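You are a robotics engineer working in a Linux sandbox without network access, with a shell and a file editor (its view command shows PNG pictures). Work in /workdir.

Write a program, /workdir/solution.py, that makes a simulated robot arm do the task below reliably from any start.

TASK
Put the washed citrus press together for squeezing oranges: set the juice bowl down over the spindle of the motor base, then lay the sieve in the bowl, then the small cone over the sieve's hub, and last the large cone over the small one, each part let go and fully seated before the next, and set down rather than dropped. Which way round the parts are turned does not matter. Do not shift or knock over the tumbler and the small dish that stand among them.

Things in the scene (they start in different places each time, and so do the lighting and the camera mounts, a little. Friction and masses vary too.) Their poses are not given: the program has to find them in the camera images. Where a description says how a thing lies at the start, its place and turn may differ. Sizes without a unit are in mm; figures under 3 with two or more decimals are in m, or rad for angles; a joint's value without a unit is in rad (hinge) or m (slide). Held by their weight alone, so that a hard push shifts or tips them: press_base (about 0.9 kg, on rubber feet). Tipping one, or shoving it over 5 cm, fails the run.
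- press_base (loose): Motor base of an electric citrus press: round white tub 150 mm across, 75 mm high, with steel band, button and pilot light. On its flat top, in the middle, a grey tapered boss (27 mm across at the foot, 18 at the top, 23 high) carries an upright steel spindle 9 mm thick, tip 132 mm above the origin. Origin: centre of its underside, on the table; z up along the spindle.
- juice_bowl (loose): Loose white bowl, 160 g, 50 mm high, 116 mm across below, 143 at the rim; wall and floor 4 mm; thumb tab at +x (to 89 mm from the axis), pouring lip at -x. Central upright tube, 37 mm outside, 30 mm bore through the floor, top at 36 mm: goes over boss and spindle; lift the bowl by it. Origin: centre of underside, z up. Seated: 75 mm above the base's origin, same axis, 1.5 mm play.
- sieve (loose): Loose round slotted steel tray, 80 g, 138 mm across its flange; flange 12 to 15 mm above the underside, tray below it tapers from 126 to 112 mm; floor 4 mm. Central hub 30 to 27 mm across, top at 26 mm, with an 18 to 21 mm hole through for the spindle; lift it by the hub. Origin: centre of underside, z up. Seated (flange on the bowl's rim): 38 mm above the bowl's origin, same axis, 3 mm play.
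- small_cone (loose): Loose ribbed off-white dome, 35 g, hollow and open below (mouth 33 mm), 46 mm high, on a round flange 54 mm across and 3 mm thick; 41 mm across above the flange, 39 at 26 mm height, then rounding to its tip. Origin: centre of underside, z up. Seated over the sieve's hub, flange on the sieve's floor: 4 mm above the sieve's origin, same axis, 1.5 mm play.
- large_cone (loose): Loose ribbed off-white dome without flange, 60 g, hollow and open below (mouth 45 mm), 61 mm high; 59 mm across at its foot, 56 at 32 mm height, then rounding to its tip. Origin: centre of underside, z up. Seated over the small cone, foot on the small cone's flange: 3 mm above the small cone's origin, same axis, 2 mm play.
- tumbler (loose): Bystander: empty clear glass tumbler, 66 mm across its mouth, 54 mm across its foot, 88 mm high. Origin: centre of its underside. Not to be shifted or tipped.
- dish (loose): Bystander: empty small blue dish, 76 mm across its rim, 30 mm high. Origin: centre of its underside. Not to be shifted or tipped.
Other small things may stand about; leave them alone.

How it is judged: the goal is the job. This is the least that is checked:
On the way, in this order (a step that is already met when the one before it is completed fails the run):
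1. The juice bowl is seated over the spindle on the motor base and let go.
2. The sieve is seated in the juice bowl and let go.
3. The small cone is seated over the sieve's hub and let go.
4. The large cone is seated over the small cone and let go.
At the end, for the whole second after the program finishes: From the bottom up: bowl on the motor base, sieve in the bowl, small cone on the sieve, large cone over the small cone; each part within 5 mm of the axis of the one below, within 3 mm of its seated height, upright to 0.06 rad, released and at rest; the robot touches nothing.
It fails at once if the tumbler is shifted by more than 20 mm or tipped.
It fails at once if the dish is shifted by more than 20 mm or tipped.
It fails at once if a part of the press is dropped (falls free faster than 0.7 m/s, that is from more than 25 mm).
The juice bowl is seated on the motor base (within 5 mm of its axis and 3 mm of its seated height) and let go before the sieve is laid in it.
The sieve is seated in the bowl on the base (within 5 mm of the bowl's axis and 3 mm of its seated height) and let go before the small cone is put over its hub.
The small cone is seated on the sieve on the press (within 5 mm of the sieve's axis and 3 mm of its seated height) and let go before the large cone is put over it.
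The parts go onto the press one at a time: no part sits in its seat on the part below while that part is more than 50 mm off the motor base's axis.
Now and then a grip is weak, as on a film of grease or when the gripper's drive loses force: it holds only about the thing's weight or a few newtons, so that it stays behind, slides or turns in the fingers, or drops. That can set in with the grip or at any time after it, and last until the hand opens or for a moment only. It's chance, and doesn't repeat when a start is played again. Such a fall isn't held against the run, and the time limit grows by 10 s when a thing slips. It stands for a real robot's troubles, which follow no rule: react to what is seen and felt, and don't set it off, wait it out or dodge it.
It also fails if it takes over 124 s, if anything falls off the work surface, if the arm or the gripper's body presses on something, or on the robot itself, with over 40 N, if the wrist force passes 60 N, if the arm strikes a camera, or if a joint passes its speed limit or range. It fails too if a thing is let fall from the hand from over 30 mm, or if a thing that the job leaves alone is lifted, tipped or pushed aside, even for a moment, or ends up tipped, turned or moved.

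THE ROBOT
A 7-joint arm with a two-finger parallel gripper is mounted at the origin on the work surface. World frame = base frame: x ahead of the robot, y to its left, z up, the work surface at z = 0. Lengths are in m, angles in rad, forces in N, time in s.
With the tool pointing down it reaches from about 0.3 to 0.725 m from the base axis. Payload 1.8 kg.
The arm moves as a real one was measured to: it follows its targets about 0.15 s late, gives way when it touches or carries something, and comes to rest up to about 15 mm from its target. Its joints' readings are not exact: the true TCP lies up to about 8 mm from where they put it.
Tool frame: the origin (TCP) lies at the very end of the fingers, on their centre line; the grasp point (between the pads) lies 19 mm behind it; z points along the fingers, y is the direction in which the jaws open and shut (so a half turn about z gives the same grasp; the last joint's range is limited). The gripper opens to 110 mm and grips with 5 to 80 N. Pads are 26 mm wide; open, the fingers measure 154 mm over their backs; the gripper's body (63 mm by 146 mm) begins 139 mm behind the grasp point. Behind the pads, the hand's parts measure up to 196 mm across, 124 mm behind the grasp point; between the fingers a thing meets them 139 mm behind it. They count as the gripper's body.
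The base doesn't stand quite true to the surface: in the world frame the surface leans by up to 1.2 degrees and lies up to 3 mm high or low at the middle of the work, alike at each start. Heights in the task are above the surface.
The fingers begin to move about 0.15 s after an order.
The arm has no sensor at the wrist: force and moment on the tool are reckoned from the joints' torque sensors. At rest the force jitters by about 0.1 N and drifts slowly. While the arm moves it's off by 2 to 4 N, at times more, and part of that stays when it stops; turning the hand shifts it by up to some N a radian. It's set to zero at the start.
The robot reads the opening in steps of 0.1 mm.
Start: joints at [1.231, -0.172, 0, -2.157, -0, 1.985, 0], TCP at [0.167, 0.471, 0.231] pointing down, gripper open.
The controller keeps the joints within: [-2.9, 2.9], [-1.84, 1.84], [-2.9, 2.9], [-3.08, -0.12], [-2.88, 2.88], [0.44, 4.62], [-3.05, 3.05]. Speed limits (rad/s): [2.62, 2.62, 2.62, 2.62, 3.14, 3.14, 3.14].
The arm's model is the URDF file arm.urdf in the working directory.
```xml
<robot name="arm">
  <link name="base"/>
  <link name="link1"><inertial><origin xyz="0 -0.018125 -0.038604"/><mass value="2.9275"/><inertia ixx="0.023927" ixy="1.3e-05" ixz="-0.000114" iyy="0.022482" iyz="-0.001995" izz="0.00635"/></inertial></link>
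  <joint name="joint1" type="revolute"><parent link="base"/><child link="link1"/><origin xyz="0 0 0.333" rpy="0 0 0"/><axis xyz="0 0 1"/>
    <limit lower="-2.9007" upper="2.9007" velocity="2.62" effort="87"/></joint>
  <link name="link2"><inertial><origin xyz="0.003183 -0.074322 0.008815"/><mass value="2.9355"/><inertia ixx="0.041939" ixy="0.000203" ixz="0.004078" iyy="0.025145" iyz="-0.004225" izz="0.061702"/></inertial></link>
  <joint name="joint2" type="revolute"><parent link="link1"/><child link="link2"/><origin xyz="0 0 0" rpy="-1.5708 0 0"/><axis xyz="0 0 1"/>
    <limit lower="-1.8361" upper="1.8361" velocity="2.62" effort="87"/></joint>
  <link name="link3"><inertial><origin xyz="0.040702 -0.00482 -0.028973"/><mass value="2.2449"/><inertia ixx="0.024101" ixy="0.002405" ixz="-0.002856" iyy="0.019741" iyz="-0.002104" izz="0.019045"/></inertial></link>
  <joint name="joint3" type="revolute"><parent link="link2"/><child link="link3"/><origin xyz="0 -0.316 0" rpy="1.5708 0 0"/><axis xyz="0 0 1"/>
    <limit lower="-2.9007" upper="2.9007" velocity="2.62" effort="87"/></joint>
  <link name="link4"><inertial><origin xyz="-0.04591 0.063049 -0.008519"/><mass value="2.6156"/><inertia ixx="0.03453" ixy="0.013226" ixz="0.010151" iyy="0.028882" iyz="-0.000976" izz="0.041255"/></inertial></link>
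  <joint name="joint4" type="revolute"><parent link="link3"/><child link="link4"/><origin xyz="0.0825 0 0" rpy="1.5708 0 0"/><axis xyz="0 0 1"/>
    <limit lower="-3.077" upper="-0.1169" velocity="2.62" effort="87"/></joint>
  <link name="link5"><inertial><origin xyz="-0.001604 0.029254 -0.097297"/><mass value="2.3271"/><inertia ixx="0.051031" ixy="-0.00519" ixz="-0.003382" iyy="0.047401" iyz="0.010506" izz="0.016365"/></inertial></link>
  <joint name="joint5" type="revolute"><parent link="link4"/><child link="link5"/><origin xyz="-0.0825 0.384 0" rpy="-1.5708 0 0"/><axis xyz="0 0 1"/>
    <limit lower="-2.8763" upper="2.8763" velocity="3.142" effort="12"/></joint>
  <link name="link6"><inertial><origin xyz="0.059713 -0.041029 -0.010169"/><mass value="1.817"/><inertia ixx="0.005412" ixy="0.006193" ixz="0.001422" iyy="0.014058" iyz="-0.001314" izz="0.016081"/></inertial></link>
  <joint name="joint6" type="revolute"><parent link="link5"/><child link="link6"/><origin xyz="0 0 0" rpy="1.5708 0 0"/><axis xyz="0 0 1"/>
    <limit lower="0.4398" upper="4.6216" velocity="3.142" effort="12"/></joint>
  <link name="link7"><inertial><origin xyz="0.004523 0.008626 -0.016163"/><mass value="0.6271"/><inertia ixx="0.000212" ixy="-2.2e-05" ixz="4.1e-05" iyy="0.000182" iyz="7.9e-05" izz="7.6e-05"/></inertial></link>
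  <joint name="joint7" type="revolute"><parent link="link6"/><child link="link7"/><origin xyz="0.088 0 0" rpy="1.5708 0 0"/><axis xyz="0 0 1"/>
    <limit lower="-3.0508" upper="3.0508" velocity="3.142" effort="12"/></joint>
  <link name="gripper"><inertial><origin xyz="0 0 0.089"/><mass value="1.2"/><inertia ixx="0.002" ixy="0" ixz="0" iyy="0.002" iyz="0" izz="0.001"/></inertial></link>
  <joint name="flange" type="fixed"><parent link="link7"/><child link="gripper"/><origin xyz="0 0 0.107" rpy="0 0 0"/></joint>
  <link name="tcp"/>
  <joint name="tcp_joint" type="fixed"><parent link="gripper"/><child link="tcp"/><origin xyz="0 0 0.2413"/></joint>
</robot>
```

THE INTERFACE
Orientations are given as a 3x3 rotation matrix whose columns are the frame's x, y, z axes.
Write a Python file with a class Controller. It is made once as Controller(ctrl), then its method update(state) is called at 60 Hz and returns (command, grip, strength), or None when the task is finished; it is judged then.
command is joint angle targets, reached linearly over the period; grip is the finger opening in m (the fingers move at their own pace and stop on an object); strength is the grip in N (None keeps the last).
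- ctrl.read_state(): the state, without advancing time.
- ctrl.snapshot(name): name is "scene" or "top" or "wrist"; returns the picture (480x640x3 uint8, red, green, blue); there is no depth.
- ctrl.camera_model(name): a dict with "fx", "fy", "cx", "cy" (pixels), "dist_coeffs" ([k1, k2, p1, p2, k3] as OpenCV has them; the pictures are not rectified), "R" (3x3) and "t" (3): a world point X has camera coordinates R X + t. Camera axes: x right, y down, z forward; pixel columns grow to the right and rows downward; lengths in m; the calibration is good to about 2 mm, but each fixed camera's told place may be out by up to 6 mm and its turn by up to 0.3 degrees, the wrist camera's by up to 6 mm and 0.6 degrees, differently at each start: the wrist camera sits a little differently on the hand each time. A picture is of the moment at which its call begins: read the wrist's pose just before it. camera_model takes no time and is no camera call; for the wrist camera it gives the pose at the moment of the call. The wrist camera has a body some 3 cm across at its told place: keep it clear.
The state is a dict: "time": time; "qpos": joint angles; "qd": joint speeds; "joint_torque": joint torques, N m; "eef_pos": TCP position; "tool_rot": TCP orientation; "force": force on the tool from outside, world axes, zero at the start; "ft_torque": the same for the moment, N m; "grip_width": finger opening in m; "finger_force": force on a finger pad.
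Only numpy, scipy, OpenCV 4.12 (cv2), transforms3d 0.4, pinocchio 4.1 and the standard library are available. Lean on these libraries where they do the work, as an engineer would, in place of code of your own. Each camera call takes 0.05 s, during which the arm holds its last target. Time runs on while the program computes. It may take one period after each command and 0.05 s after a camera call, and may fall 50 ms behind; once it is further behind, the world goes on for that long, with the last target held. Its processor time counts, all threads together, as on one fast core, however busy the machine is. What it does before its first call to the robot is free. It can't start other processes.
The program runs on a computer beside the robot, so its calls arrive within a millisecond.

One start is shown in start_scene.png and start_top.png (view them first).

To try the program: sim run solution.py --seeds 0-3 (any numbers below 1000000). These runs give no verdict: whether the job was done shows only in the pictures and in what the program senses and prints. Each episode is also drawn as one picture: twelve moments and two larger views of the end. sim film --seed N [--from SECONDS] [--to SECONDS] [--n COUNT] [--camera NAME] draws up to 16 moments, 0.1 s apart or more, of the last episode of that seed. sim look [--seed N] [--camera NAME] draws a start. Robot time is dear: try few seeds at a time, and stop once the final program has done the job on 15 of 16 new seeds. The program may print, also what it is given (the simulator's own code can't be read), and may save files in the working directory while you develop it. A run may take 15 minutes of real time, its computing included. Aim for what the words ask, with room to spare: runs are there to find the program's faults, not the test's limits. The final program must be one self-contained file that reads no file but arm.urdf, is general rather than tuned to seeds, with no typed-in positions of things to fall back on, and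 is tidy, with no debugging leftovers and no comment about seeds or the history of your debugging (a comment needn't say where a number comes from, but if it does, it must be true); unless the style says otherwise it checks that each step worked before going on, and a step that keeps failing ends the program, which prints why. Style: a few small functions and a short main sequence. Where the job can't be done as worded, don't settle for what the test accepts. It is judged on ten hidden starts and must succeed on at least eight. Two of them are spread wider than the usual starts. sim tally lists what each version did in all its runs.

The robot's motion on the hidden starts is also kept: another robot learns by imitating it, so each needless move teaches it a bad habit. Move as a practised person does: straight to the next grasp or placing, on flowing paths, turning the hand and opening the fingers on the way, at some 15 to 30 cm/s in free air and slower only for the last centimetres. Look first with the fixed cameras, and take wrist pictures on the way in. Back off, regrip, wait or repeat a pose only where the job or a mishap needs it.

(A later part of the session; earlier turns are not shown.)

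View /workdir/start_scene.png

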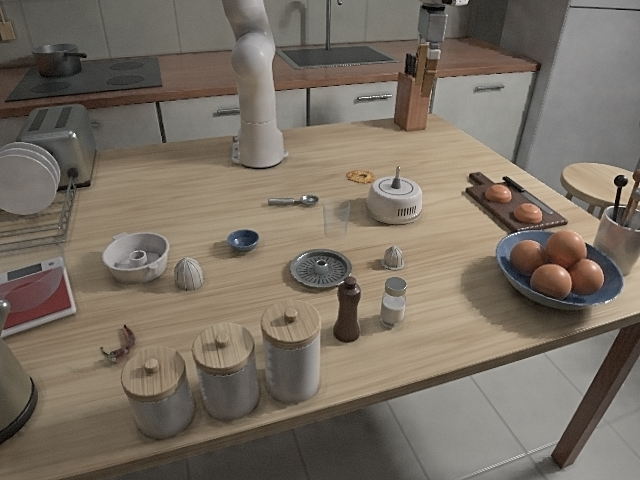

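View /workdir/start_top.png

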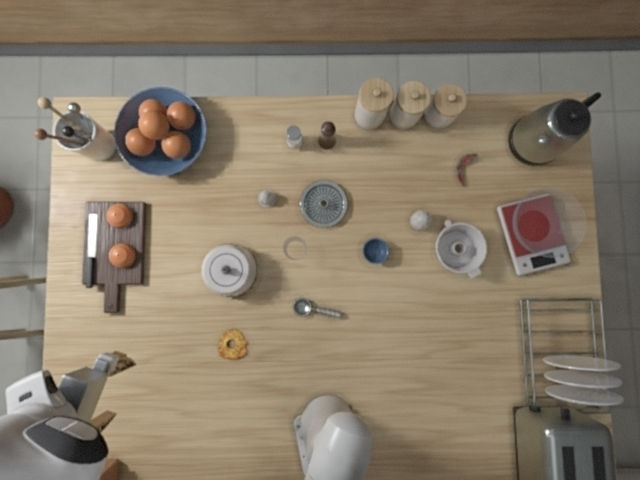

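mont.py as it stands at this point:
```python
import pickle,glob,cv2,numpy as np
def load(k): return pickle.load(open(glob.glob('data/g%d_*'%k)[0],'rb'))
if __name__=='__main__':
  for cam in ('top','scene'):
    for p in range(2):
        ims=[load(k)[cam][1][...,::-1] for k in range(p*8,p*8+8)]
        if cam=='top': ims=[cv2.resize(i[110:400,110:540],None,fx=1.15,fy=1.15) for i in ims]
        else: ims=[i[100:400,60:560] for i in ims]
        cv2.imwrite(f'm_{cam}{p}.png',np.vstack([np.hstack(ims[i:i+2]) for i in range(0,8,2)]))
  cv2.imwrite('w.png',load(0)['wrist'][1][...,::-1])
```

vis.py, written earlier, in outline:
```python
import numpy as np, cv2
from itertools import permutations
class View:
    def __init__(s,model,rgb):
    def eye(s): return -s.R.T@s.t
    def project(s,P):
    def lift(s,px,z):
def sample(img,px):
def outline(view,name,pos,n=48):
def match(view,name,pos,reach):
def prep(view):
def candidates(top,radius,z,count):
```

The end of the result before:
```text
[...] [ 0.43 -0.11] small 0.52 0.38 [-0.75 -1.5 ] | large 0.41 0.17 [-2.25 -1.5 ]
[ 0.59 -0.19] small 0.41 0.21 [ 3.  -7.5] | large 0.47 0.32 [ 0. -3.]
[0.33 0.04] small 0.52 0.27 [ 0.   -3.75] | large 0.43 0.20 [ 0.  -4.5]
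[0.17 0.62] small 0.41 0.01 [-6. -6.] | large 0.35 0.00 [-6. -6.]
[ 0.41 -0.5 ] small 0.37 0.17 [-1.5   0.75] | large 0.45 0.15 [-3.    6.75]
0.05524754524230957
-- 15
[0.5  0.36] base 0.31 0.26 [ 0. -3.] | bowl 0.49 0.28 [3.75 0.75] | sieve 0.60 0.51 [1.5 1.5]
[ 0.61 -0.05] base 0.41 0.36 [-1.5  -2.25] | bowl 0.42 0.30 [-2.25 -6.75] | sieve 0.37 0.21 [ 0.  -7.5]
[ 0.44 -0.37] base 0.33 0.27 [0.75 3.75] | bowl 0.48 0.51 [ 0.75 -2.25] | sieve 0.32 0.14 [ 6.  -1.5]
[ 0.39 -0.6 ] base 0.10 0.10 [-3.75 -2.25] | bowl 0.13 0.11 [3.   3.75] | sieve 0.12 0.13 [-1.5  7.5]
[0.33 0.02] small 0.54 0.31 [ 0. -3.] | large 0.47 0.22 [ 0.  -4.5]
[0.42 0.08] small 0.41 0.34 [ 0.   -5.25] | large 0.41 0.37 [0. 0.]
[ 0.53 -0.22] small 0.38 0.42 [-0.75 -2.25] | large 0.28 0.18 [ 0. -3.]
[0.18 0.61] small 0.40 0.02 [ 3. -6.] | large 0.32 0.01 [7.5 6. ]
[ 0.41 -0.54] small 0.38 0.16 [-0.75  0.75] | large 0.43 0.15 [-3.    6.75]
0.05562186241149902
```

```bash
cd /workdir; cat > ex1.py <<'E'
import numpy as np, pickle, pinocchio as pin
M=pin.buildModelFromUrdf('arm.urdf'); D=M.createData(); F=M.getFrameId('tcp')
def Rd(y): return np.array([[np.cos(y),np.sin(y),0],[np.sin(y),-np.cos(y),0],[0,0,-1]])
def ik(q,p,R):
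    q=q.copy()
    for _ in range(3):
        J=pin.computeFrameJacobian(M,D,q,F,pin.LOCAL_WORLD_ALIGNED); pin.framesForwardKinematics(M,D,q); T=D.oMf[F]
        e=np.r_[p-T.translation,pin.log3(R@T.rotation.T)]
        i=[0,1,3,4,5,6]; q[i]+=np.linalg.solve(J[:,i],e)
    return q
class Controller:
    def __init__(s,c): s.c=c; s.log=[]; s.pics=[]; s.g=s.main(); s.w=.11
    def snap(s):
        st=s.c.read_state(); m=s.c.camera_model('wrist'); s.pics.append((st,m,s.c.snapshot('wrist')))
    def go(s,x,T,snaps=()):
        x=np.array(x,float); x0=s.x; n=int(T*60)
        for k in range(1,n+1):
            u=k/n; s.x=x0+(x-x0)*(10*u**3-15*u**4+6*u**5); s.q=ik(s.q,s.x[:3],Rd(s.x[3]))
            if k in [int(a*n) for a in snaps]: s.snap()
            yield
    def main(s):
        s.q=s.st['qpos'].copy(); R=s.st['tool_rot']; s.x=np.r_[s.st['eef_pos'],np.arctan2(R[1,0],R[0,0])]
        s.snap()
        for p in ([.42,.44,.09,.8],[.42,.23,.1,.5],[.63,0,.08,0],[.63,-.2,.09,0],[.45,-.21,.18,-.4]):
            yield from s.go([p[0],p[1],.2,p[3]],1.5,(.7,))
            yield from s.go(p,.8,(.5,))
            yield from s.go(p,.7,(1,))
            if p[2]<.15: yield from s.go([p[0],p[1],.18,p[3]],.7)
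        for d in ([.002,0,0,0],[0,.002,0,0],[0,0,.002,0],[-.004,0,0,0],[0,-.004,0,0],[0,0,-.004,0]):
            yield from s.go(s.x+d,.2); yield from s.go(s.x,.5)
        s.w=0; yield from s.go(s.x,1.5,(.3,1))
    def update(s,st):
        s.st=st
        try: next(s.g)
        except StopIteration:
            pickle.dump((s.log,s.pics),open('data/ex1.pkl','wb')); return None
        s.log.append((st,s.q.copy(),s.x.copy())); return s.q,s.w,20
E
sim run ex1.py --seeds 0
cat > plot.py <<'E'
import numpy as np,cv2
def plot(fn,t,series,W=1500,H=220):
    out=[]
    for name,Y in series:
        Y=np.asarray(Y,float).reshape(len(t),-1); im=np.full((H,W,3),255,np.uint8); lo,hi=np.nanmin(Y),np.nanmax(Y); hi+=1e-9
        X=((t-t[0])/(t[-1]-t[0])*(W-60)+55)
        for v in np.linspace(lo,hi,5):
            y=int(H-10-(v-lo)/(hi-lo)*(H-20)); cv2.line(im,(55,y),(W,y),(230,230,230)); cv2.putText(im,'%.3g'%v,(0,y+4),0,.4,(0,0,0))
        if lo<0<hi: y=int(H-10+lo/(hi-lo)*(H-20)); cv2.line(im,(55,y),(W,y),(120,120,120))
        for s in range(int(t[0])+1,int(t[-1])+1):
            x=int(np.interp(s,t,X)); cv2.line(im,(x,0),(x,H),(230,230,230)); cv2.putText(im,str(s),(x,H-1),0,.35,(0,0,0))
        for j,c in zip(range(Y.shape[1]),[(0,0,255),(0,160,0),(255,0,0),(0,0,0),(200,0,200),(0,180,180),(180,180,0)]):
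            cv2.polylines(im,[np.c_[X,H-10-(Y[:,j]-lo)/(hi-lo)*(H-20)].astype(np.int32)],False,c,1,cv2.LINE_AA)
        cv2.putText(im,name,(70,14),0,.5,(0,0,0)); out.append(im)
    cv2.imwrite(fn,np.vstack(out))
E
cat > t3.py <<'E'
import pickle; from plot import *
log,pics=pickle.load(open('data/ex1.pkl','rb'))
t=np.array([l[0]['time'] for l in log]); g=lambda k:np.array([l[0][k] for l in log]); Q=np.array([l[1] for l in log]); X=np.array([l[2] for l in log])
dl=lambda A:np.stack([np.interp(t-.15,t,a) for a in A.T],1)
plot('a.png',t,[('pos',g('eef_pos')),('err mm',1e3*(g('eef_pos')-dl(X)[:,:3])),('qerr mrad',1e3*(g('qpos')-dl(Q))),('qd',g('qd')),('F',g('force')),('w',g('grip_width'))])
ims=[p[2][...,::-1] for p in pics]
cv2.imwrite('b.png',np.vstack([np.hstack([ims[i] for i in r]) for r in ((1,3,6),(9,12,13),(14,15,17))]))
E
python t3.py
```

View /workdir/a.png

View /workdir/b.png

```text
seed 0: ran (25.75 s, 0.05 s of it while the program computed)
  peaks (forces smoothed over 0.04 s; joint_speed as a share of its limit): {'wrist_N': 2.93, 'joint_speed': 0.3}
seed 0 drawn, picture: /workdir/pics/film_17_0.png
1 run
```

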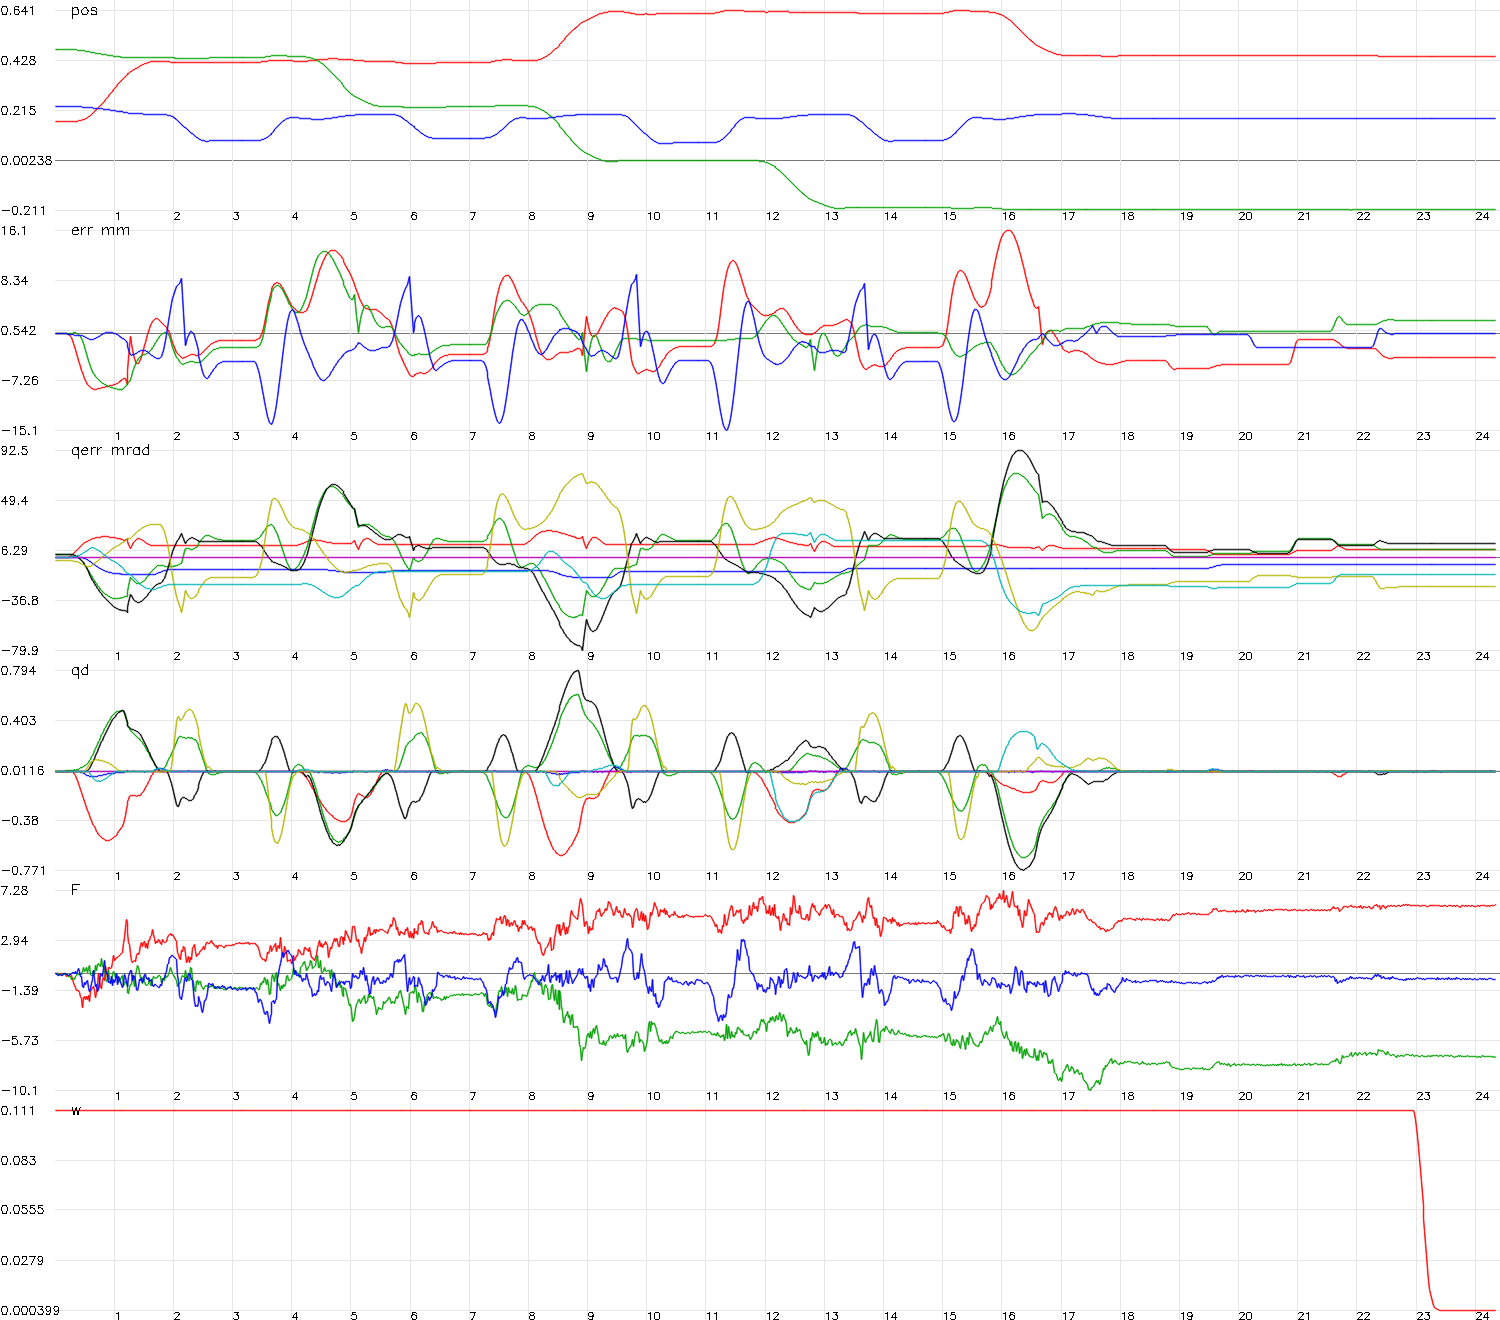

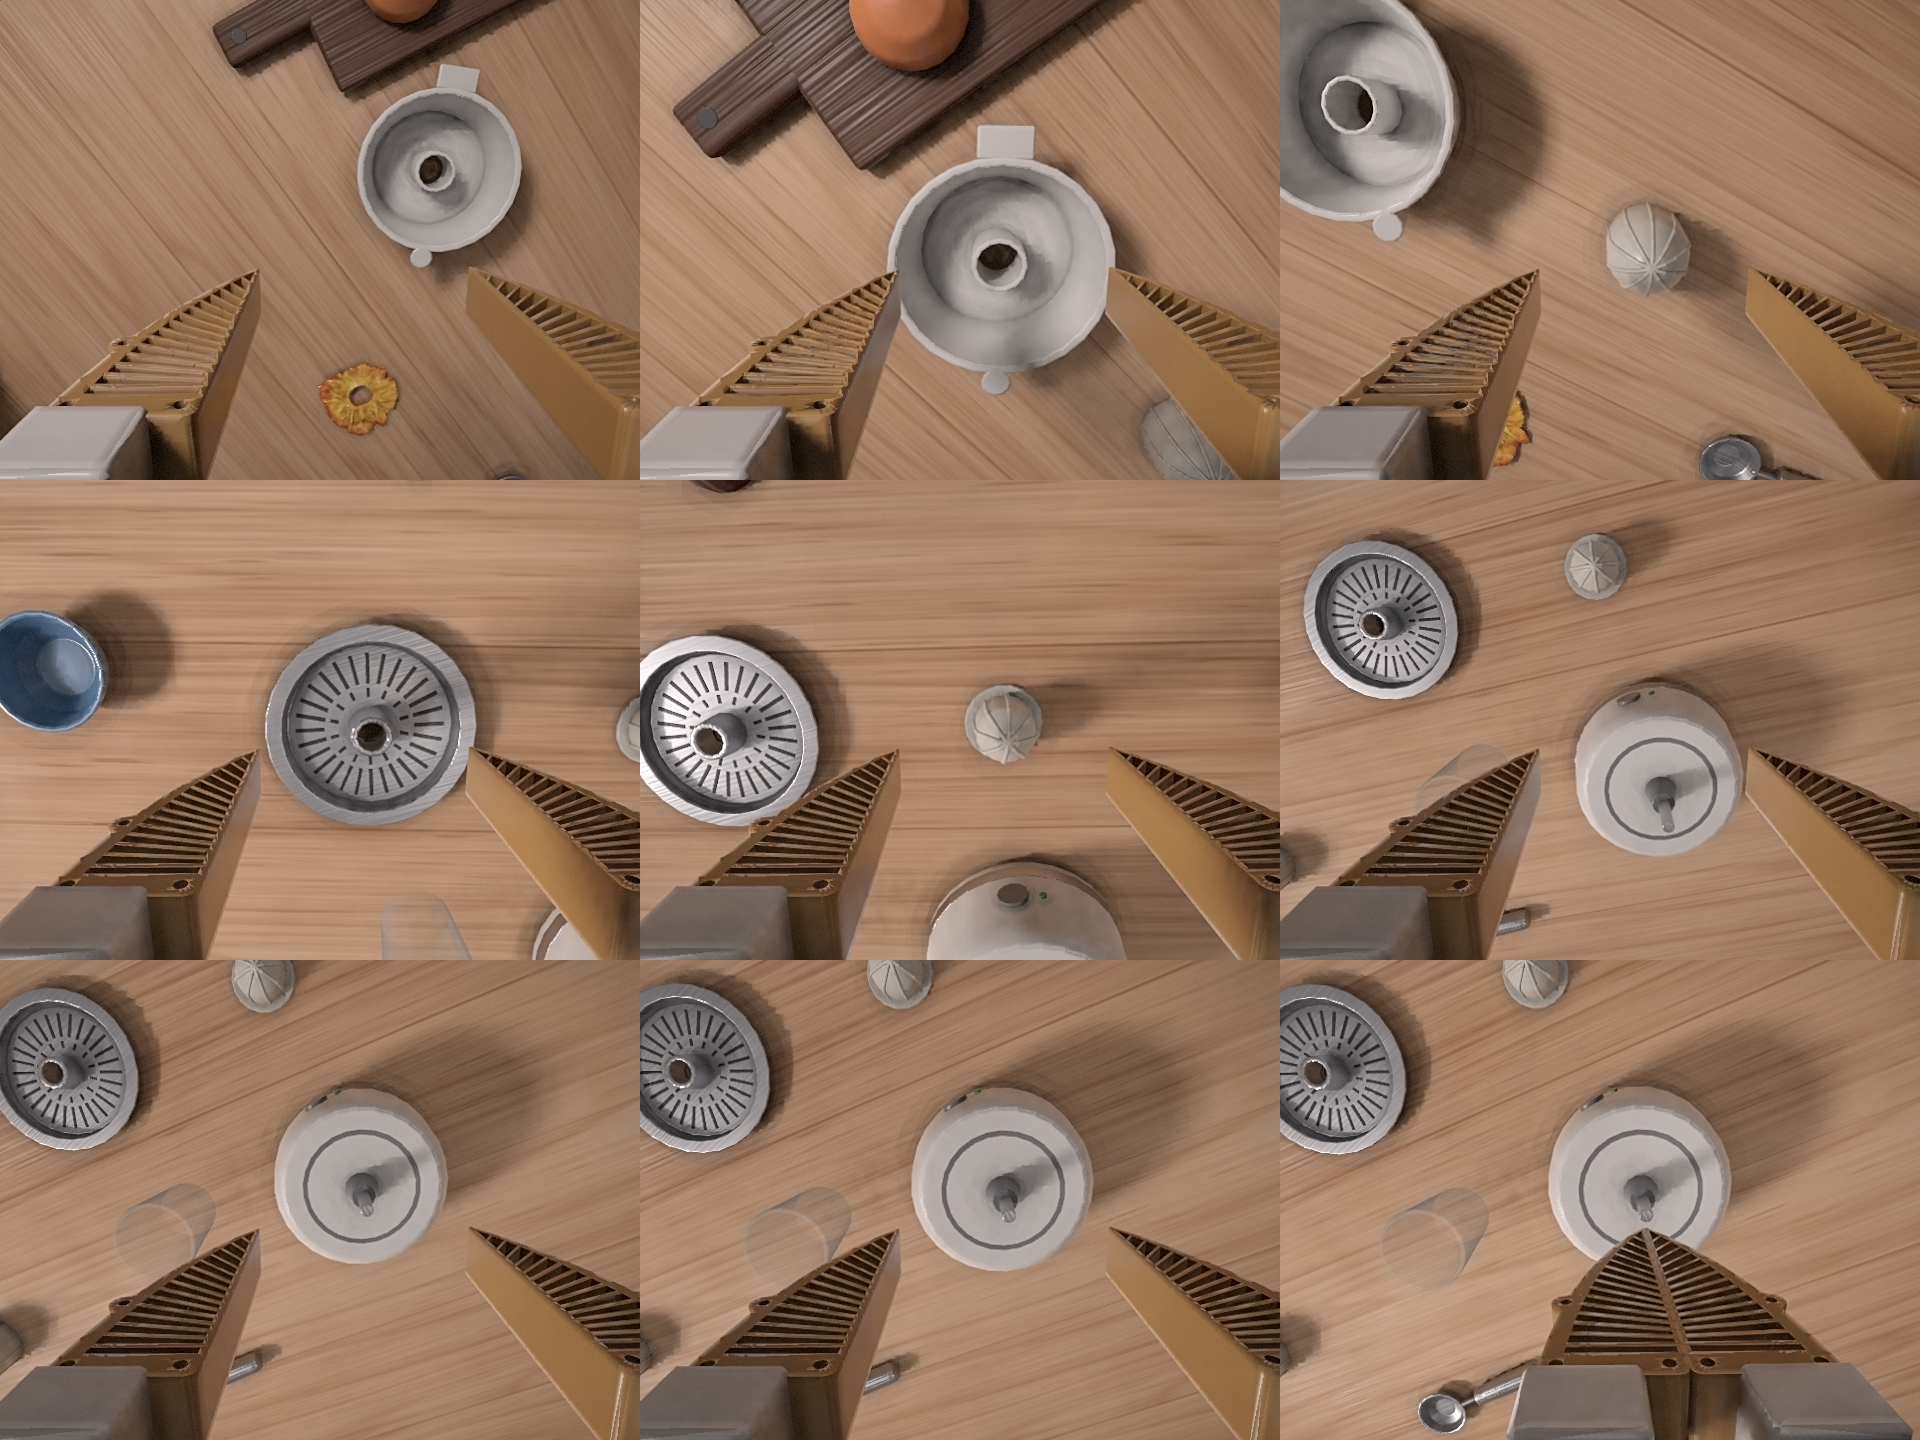

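```bash
cd /workdir; cat > t4.py <<'E'
import pickle, pinocchio as pin; from plot import *; from ex1 import M,D,F
from scipy.optimize import least_squares
from scipy.signal import savgol_filter
np.set_printoptions(precision=3,suppress=True,linewidth=150)
log,pics=pickle.load(open('data/ex1.pkl','rb'))
t=np.array([l[0]['time'] for l in log]); g=lambda k:np.array([l[0][k] for l in log]); Q=np.array([l[1] for l in log])
q=g('qpos'); qd=g('qd'); print(np.unique(np.round(np.diff(t),3),return_counts=True))
print('noise',q[-60:].std(0)*1e3,qd[-60:].std(0))
qdd=np.gradient(savgol_filter(qd,7,2,axis=0),t,axis=0)
J=np.array([pin.computeFrameJacobian(M,D,a,F,pin.LOCAL_WORLD_ALIGNED).copy() for a in q])
Mq=np.array([pin.rnea(M,D,a,b,c)-pin.computeGeneralizedGravity(M,D,a) for a,b,c in zip(q,qd,qdd)])
G=np.array([pin.computeGeneralizedGravity(M,D,a).copy() for a in q])
tc=np.r_[t[1:],t[-1]+1/60]; tc=t+1/60
for dly in (0,.017,.033,.05,.08):
  e=np.stack([np.interp(t-dly,tc,a) for a in Q.T],1)-q
  for off in (0,.1343,.2413):
    Jo=J.copy(); z=g('tool_rot')[:,:,2]
    for i in range(len(t)): Jo[i,:3]-=np.cross(J[i,3:].T,z[i]*off).T
    mv=np.abs(qd)>.02
    def res(p):
        Kx=np.repeat(p[:2],3); Dx=np.repeat(p[2:4],3); Kq,Dq,fr,b=p[4:].reshape(4,7)
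        w=Kx*np.einsum('nij,nj->ni',Jo,e)-Dx*np.einsum('nij,nj->ni',Jo,qd)
        return np.r_[(np.einsum('nij,ni->nj',Jo,w)+Kq*e-Dq*qd-fr*np.sign(qd)-b-Mq)[mv],.003*(p-p0)[4:],(p[0]-750)*10]
    p0=np.r_[750,15,37,2,40,30,50,25,35,25,10,4,6,5,5,3,2,1,np.ones(7)*.5,np.zeros(7)]
    r=least_squares(res,p0); print(dly,off,r.fun.std(),r.x[:4]); 
    if dly in(0,.033): print(r.x[4:].reshape(4,7))
plot('a.png',t,[('tau-G',g('joint_torque')-G),('e',e)],H=400)
E
python t4.py
```

```text
(array([0.017, 0.067]), array([1392,   17]))
noise [0.001 0.001 0.001 0.001 0.001 0.001 0.001] [0.002 0.001 0.002 0.002 0.001 0.001 0.001]
0 0 1.3934218596222387 [749.917 -17.584  90.658  -0.888]
[[-115.649  -16.232 -118.837  -88.338   35.      27.147   26.936]
 [ -15.053   -7.877    5.286  -14.507    3.       6.035    1.842]
 [  -0.483    1.123    0.202   -1.498    0.5      1.236    0.506]
 [   0.983   -1.268   -1.715    0.618    0.       0.194   -0.207]]
0 0.1343 1.198800414403428 [749.935  15.712  86.234   5.837]
[[-122.154  -35.419 -130.408  -50.814   35.      18.766   22.617]
 [ -17.865   -8.317   -0.808   -8.148    3.       4.314    0.725]
 [  -0.111    1.079    0.053   -0.587    0.5      0.856    1.159]
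 [   0.611   -1.218   -2.04     0.736   -0.       0.129   -0.357]]
0 0.2413 1.1246383781573668 [749.942  25.684  83.904   7.905]
[[-121.495  -53.693 -138.667  -22.42    35.      11.298   21.827]
 [ -18.292   -9.103   -2.279   -3.741    3.       2.745    0.416]
 [   0.055    1.011    0.029    0.089    0.5      0.632    1.372]
 [   0.445   -1.151   -2.283    0.827   -0.       0.07    -0.408]]
0.017 0 1.1647325612436823 [749.94  -22.392  81.311  -2.132]
0.017 0.1343 0.955998468788317 [749.957  12.177  76.583   4.238]
0.017 0.2413 0.8733257923939929 [749.963  22.68   74.124   6.191]
0.033 0 0.9706049320120719 [749.957 -26.517  71.818  -3.066]
[[-68.531  12.538 -50.607 -77.373  35.     38.788  16.118]
 [ -5.414  -1.852  11.868  -9.945   3.      6.198   1.026]
 [ -0.35    1.041   0.295  -1.097   0.5     1.405  -0.09 ]
 [  0.85   -1.384  -0.763   0.608  -0.      0.054  -0.048]]
0.033 0.1343 0.7405407652713357 [749.973   9.306  66.786   2.933]
[[-68.073  -6.597 -51.984 -35.923  35.     26.656  20.297]
 [ -7.196  -1.83    4.622  -3.79    3.      4.2     1.353]
 [  0.083   1.028   0.156  -0.226   0.5     0.981   0.755]
 [  0.417  -1.345  -0.976   0.731   0.      0.053  -0.069]]
0.033 0.2413 0.6447132866952414 [749.979  20.355  64.228   4.757]
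[[-64.452 -25.516 -53.894  -4.512  35.     15.262  21.214]
 [ -7.241  -2.299   2.769   0.455   3.      2.321   1.43 ]
 [  0.276   0.981   0.149   0.428   0.5     0.674   1.005]
 [  0.224  -1.284  -1.169   0.826  -0.      0.054  -0.074]]
0.05 0 0.8069003404638948 [749.971 -30.538  61.121  -3.827]
0.05 0.1343 0.5513473860625653 [749.985   6.62   55.83    1.719]
0.05 0.2413 0.4391181989634674 [749.99   18.278  53.257   3.372]
0.08 0 0.7133634433561463 [749.985 -37.29   40.72   -4.649]
0.08 0.1343 0.49524736159039745 [749.997   1.798  35.553  -0.203]
0.08 0.2413 0.43135186575881995 [750.001  14.472  33.456   1.007]
```

```bash
cd /workdir; sed -i 's/for dly in (0,.017,.033,.05,.08)/for dly in (.058,.067,.075)/; s/for off in (0,.1343,.2413)/for off in (.18,.2223,.2413,.28)/; s/if dly in(0,.033)/if off==.2413/' t4.py; python t4.py
```

```text
(array([0.017, 0.067]), array([1392,   17]))
noise [0.001 0.001 0.001 0.001 0.001 0.001 0.001] [0.002 0.001 0.002 0.002 0.001 0.001 0.001]
0.058 0.18 0.4340037245161882 [749.992  12.502  49.114   2.142]
0.058 0.2223 0.3937301393156238 [749.994  16.442  48.193   2.644]
0.058 0.2413 0.3818898227961518 [749.994  17.402  47.871   2.756]
[[ 1.304 -0.196  3.529 10.216 35.    18.985 11.363]
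 [ 1.109  2.457  7.423  3.199  3.     1.966  0.957]
 [ 0.56   1.008  0.31   0.659  0.5    0.745  0.611]
 [-0.06  -1.395 -0.506  0.809  0.     0.032  0.052]]
0.058 0.28 0.37163944780876035 [749.995  17.805  47.401   2.767]
0.067 0.18 0.40558900514413276 [749.996  11.146  43.14    1.461]
0.067 0.2223 0.37021037912324395 [749.997  15.201  42.274   1.918]
0.067 0.2413 0.3608086628152149 [749.998  16.209  41.978   2.016]
[[26.922  9.497 22.735 14.493 35.    20.482  3.909]
 [ 3.536  3.964  9.196  3.871  3.     1.819  0.47 ]
 [ 0.668  1.021  0.377  0.724  0.5    0.773  0.4  ]
 [-0.168 -1.438 -0.296  0.802 -0.     0.024  0.055]]
0.067 0.28 0.3555355309797299 [749.999  16.708  41.56    2.013]
0.075 0.18 0.4252637255798479 [749.998  10.021  37.706   0.912]
0.075 0.2223 0.3987552713671252 [750.     14.178  36.907   1.324]
0.075 0.2413 0.3929233689578006 [750.     15.232  36.641   1.409]
[[48.093 17.725 37.563 17.285 35.    21.735 -3.665]
 [ 5.179  5.104 10.866  4.243  3.     1.672  0.013]
 [ 0.757  1.035  0.434  0.772  0.5    0.796  0.202]
 [-0.257 -1.476 -0.14   0.797  0.     0.017  0.04 ]]
0.075 0.28 0.3931790453000157 [750.001  15.823  36.283   1.391]
```

```bash
cd /workdir; cat > armsim.py <<'E'
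import numpy as np, pinocchio as pin, pickle
M=pin.buildModelFromUrdf('arm.urdf'); D=M.createData(); F=M.getFrameId('tcp')
KX=np.repeat([750,15.],3); DX=np.repeat([37,2.],3); KQ=np.array([40,30,50,25,35,25,10.]); DQ=np.array([4,6,5,5,3,2,1.])
class Sim:
    def __init__(s,q,fr,b,dly=.06,lp=.01,arm=.1):
        s.q=q.copy(); s.v=np.zeros(7); s.t=0; s.fr=fr; s.b=b; s.dly=dly; s.lp=lp; s.T=[-1,0]; s.C=[q.copy(),q.copy()]; s.f=np.zeros(7); s.c=q.copy(); s.arm=arm
    def step(s,cmd,n=1):
        for _ in range(n):
            s.T.append(s.t+1/60); s.C.append(cmd.copy()); T=np.array(s.T[-12:]); C=np.array(s.C[-12:]); h=1/240
            J=pin.computeFrameJacobian(M,D,s.q,F,pin.LOCAL_WORLD_ALIGNED); K=J.T*KX@J+np.diag(KQ); Dm=J.T*DX@J+np.diag(DQ)
            Mm=pin.crba(M,D,s.q)+np.eye(7)*s.arm; A=np.linalg.inv(Mm+h*Dm); nle=pin.nonLinearEffects(M,D,s.q,s.v)-pin.computeGeneralizedGravity(M,D,s.q).copy() if 0 else 0
            for k in range(4):
                s.t+=h; i=np.clip(np.searchsorted(T,s.t-s.dly),1,len(T)-1); u=np.clip((s.t-s.dly-T[i-1])/(T[i]-T[i-1]),0,1); c=C[i-1]*(1-u)+C[i]*u
                s.c+=(c-s.c)*h/(h+s.lp)
                v=A@(Mm@s.v+h*(K@(s.c-s.q)-s.b+s.f))
                for it in range(3):
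                  for j in range(7):
                    f=np.clip(s.f[j]-v[j]/(A[j,j]*h),-s.fr[j],s.fr[j]); v+=A[:,j]*h*(f-s.f[j]); s.f[j]=f
                s.v=v; s.q=s.q+h*v
if __name__=='__main__':
    from scipy.optimize import least_squares; from plot import *
    np.set_printoptions(precision=3,suppress=True,linewidth=150)
    log,_=pickle.load(open('data/ex1.pkl','rb'))
    t=np.array([l[0]['time'] for l in log]); q=np.array([l[0]['qpos'] for l in log]); Q=np.array([l[1] for l in log])
    def run(p):
        s=Sim(Q[0],p[:7],p[7:14],p[14],p[15],p[16]); s.q=q[0].copy(); o=[]
        for i in range(len(t)):
            o.append(s.q); s.step(Q[i],int(round((t[i+1]-t[i])*60)) if i+1<len(t) else 1)
        return np.array(o)-q
    p0=np.r_[.7,1,.4,.75,.5,.8,.3,-.1,-1.4,-.2,.8,0.01,0.01,0.01,.055,.012,.1]
    r=least_squares(lambda p:np.r_[run(p).ravel(),(p-p0)*1e-3],p0,diff_step=None,x_scale=np.r_[np.ones(14),.05,.05,.3],max_nfev=8); print(r.x, run(r.x).std(0)*1e3)
    plot('a.png',t,[('res',run(r.x)*1e3)],H=400)
E
time python armsim.py
```

```text
[ 0.69   0.914  0.521 -0.029  1.087  1.479  0.497 -0.064 -0.781  0.226  0.166 -0.259 -0.214  0.083  0.051  0.03   0.101] [1.025 4.048 0.471 5.926 1.425 4.549 1.013]

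real	1m11.492s
user	1m13.186s
sys	0m0.083s
```

```bash
cd /workdir; cat > t5.py <<'E'
exec(open('t4.py').read().split('for dly in')[0])
from armsim import KX,DX,KQ,DQ
e=np.stack([np.interp(t-.068,tc,a) for a in Q.T],1)-q
w=KX*np.einsum('nij,nj->ni',J,e)-DX*np.einsum('nij,nj->ni',J,qd)
r=np.einsum('nij,ni->nj',J,w)+KQ*e-DQ*qd-Mq
plot('a.png',t,[('j%d  res, qd*2, (tau-G)/2'%(j+1),np.c_[r[:,j],2*qd[:,j],(g('joint_torque')-G)[:,j]/2]) for j in (0,1,2,3,5,6)])
E
python t5.py
```

View /workdir/a.png

```text
(array([0.017, 0.067]), array([1392,   17]))
noise [0.001 0.001 0.001 0.001 0.001 0.001 0.001] [0.002 0.001 0.002 0.002 0.001 0.001 0.001]
```

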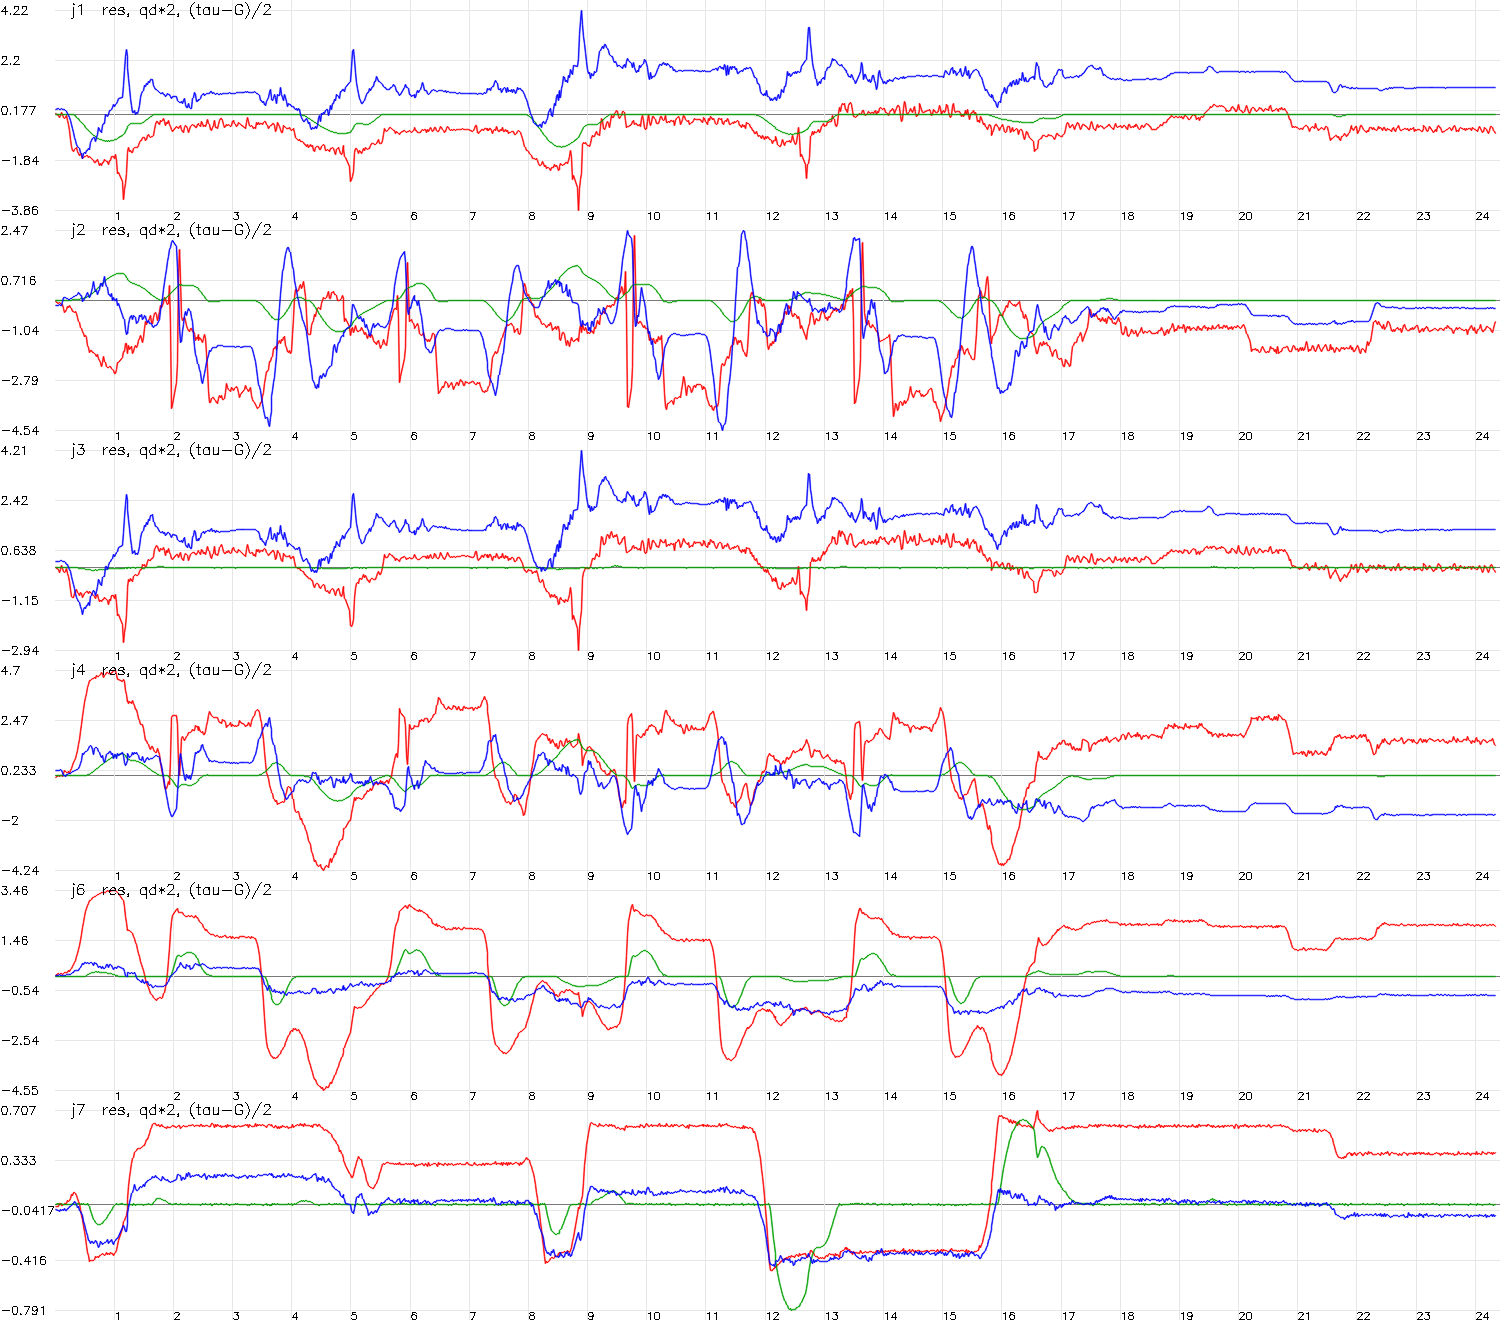

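```bash
cd /workdir; cat > t6.py <<'E'
exec(open('t4.py').read().split('for dly in')[0])
from armsim import KQ,DQ
z=g('tool_rot')[:,:,2]; mv=np.abs(qd)>.02
for i in np.nonzero(np.diff(t)>.03)[0]: mv[i-3:i+9]=False
def full(p):
    Kx=np.repeat(p[:2],3); Dx=np.repeat(p[2:4],3); fr,b=p[7:].reshape(2,7)
    e=np.stack([np.interp(t-p[4],tc,a) for a in Q.T],1)-q
    Jo=J.copy(); Jo[:,:3]-=np.cross(J[:,3:],z[:,:,None]*p[5],axis=1)
    w=Kx*np.einsum('nij,nj->ni',Jo,e)-Dx*np.einsum('nij,nj->ni',Jo,qd)
    return np.einsum('nij,ni->nj',Jo,w)+KQ*e-DQ*qd-fr*np.sign(qd)-b-Mq-p[6]*qdd
r=least_squares(lambda p:full(p)[mv],np.r_[400,15,37,2,.05,.2,.1,np.ones(7)*.5,np.zeros(7)],x_scale='jac'); print(r.x,r.fun.std())
E
python t6.py
```

```text
(array([0.017, 0.067]), array([1392,   17]))
noise [0.001 0.001 0.001 0.001 0.001 0.001 0.001] [0.002 0.001 0.002 0.002 0.001 0.001 0.001]
[ 699.075   14.226   33.125    1.766    0.073    0.236    0.08   -23.648    1.238    0.643    0.954 -131.786    0.883    0.463  -24.668   -1.467
   -0.025    0.715   -0.      -0.013    0.116] 0.18557867914016143
```

```bash
cd /workdir; sed -i "s/F=M.getFrameId('tcp')/F=M.getFrameId('gripper')/; s/.7,1,.4,.75,.5,.8,.3,-.1,-1.4,-.2,.8,0.01,0.01,0.01,.055,.012,.1/.9,1.2,.6,.95,.7,.88,.46,-.1,-1.4,-.02,.7,0.01,0.01,0.1,.06,.01,.08/; s/max_nfev=8/max_nfev=6/" armsim.py; time python armsim.py
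```

```text
[ 0.851  1.336  0.578  0.961  0.7    0.87   0.498 -0.051 -1.348  0.158  0.524  0.01  -0.063  0.083  0.073  0.007  0.047] [0.651 1.881 0.433 1.922 0.001 1.204 0.976]
/workdir/armsim.py:18: RuntimeWarning: overflow encountered in scalar divide
  f=np.clip(s.f[j]-v[j]/(A[j,j]*h),-s.fr[j],s.fr[j]); v+=A[:,j]*h*(f-s.f[j]); s.f[j]=f
/workdir/armsim.py:15: RuntimeWarning: overflow encountered in matmul
  v=A@(Mm@s.v+h*(K@(s.c-s.q)-s.b+s.f))
/workdir/armsim.py:15: RuntimeWarning: invalid value encountered in matmul
  v=A@(Mm@s.v+h*(K@(s.c-s.q)-s.b+s.f))
/workdir/armsim.py:14: RuntimeWarning: overflow encountered in add
  s.c+=(c-s.c)*h/(h+s.lp)
/workdir/armsim.py:14: RuntimeWarning: overflow encountered in divide
  s.c+=(c-s.c)*h/(h+s.lp)
/workdir/armsim.py:14: RuntimeWarning: invalid value encountered in add
  s.c+=(c-s.c)*h/(h+s.lp)

real	0m43.053s
user	0m44.529s
sys	0m0.064s
```

```bash
cd /workdir; cat > t7.py <<'E'
from mont import *; from vis import *
np.set_printoptions(precision=1,suppress=True,linewidth=150)
log,pics=pickle.load(open('data/ex1.pkl','rb'))
st,m,im=pics[3]; v=View(m,im)
S=4; x0,y0=170,240
big=cv2.resize(im[y0:420,x0:580,::-1],None,fx=S,fy=S,interpolation=cv2.INTER_CUBIC)
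w=st['grip_width']/2
for s in(-1,1):
  for x in (-.013,-.009,0,.009,.013):
    for z in(0,-.019,-.04,-.06):
        p=v.project(st['eef_pos']+st['tool_rot']@[x,s*w,z]); cv2.circle(big,tuple(((p-[x0,y0]+.5)*S).astype(int)),2,(0,255,0) if x==0 else (255,0,0),-1)
ch=[]
for k in (1,7,10,11):
    l=np.log(cv2.GaussianBlur(load(k)['wrist'][1].astype(np.float32),(0,0),.7)+4)[y0:420,x0:580]; ch.append(np.clip((l[...,0]-l[...,2])*200,0,255))
cv2.imwrite('a.png',np.vstack([big,cv2.cvtColor(np.hstack(ch).astype(np.uint8),cv2.COLOR_GRAY2BGR)]))
d=load(0); sc=View(*d['scene']); top=View(*d['top'])
# heights of pepper mill, salt, canister
for foot,tip in (((347,342),(349,284)),((410,324),(413,285)),((300,390),(298,315))):
    P=sc.lift(foot,0)[0]; zs=np.arange(0,.3,.002); e=[np.linalg.norm(sc.project(P+[0,0,z])-tip) for z in zs]; print(P*1e3,zs[np.argmin(e)])
E
python t7.py
```

View /workdir/a.png

```text
[806.1 -25.9   0. ] 0.146
[806.  109.1   0. ] 0.10200000000000001
[ 879.1 -142.6    0. ] 0.18
```

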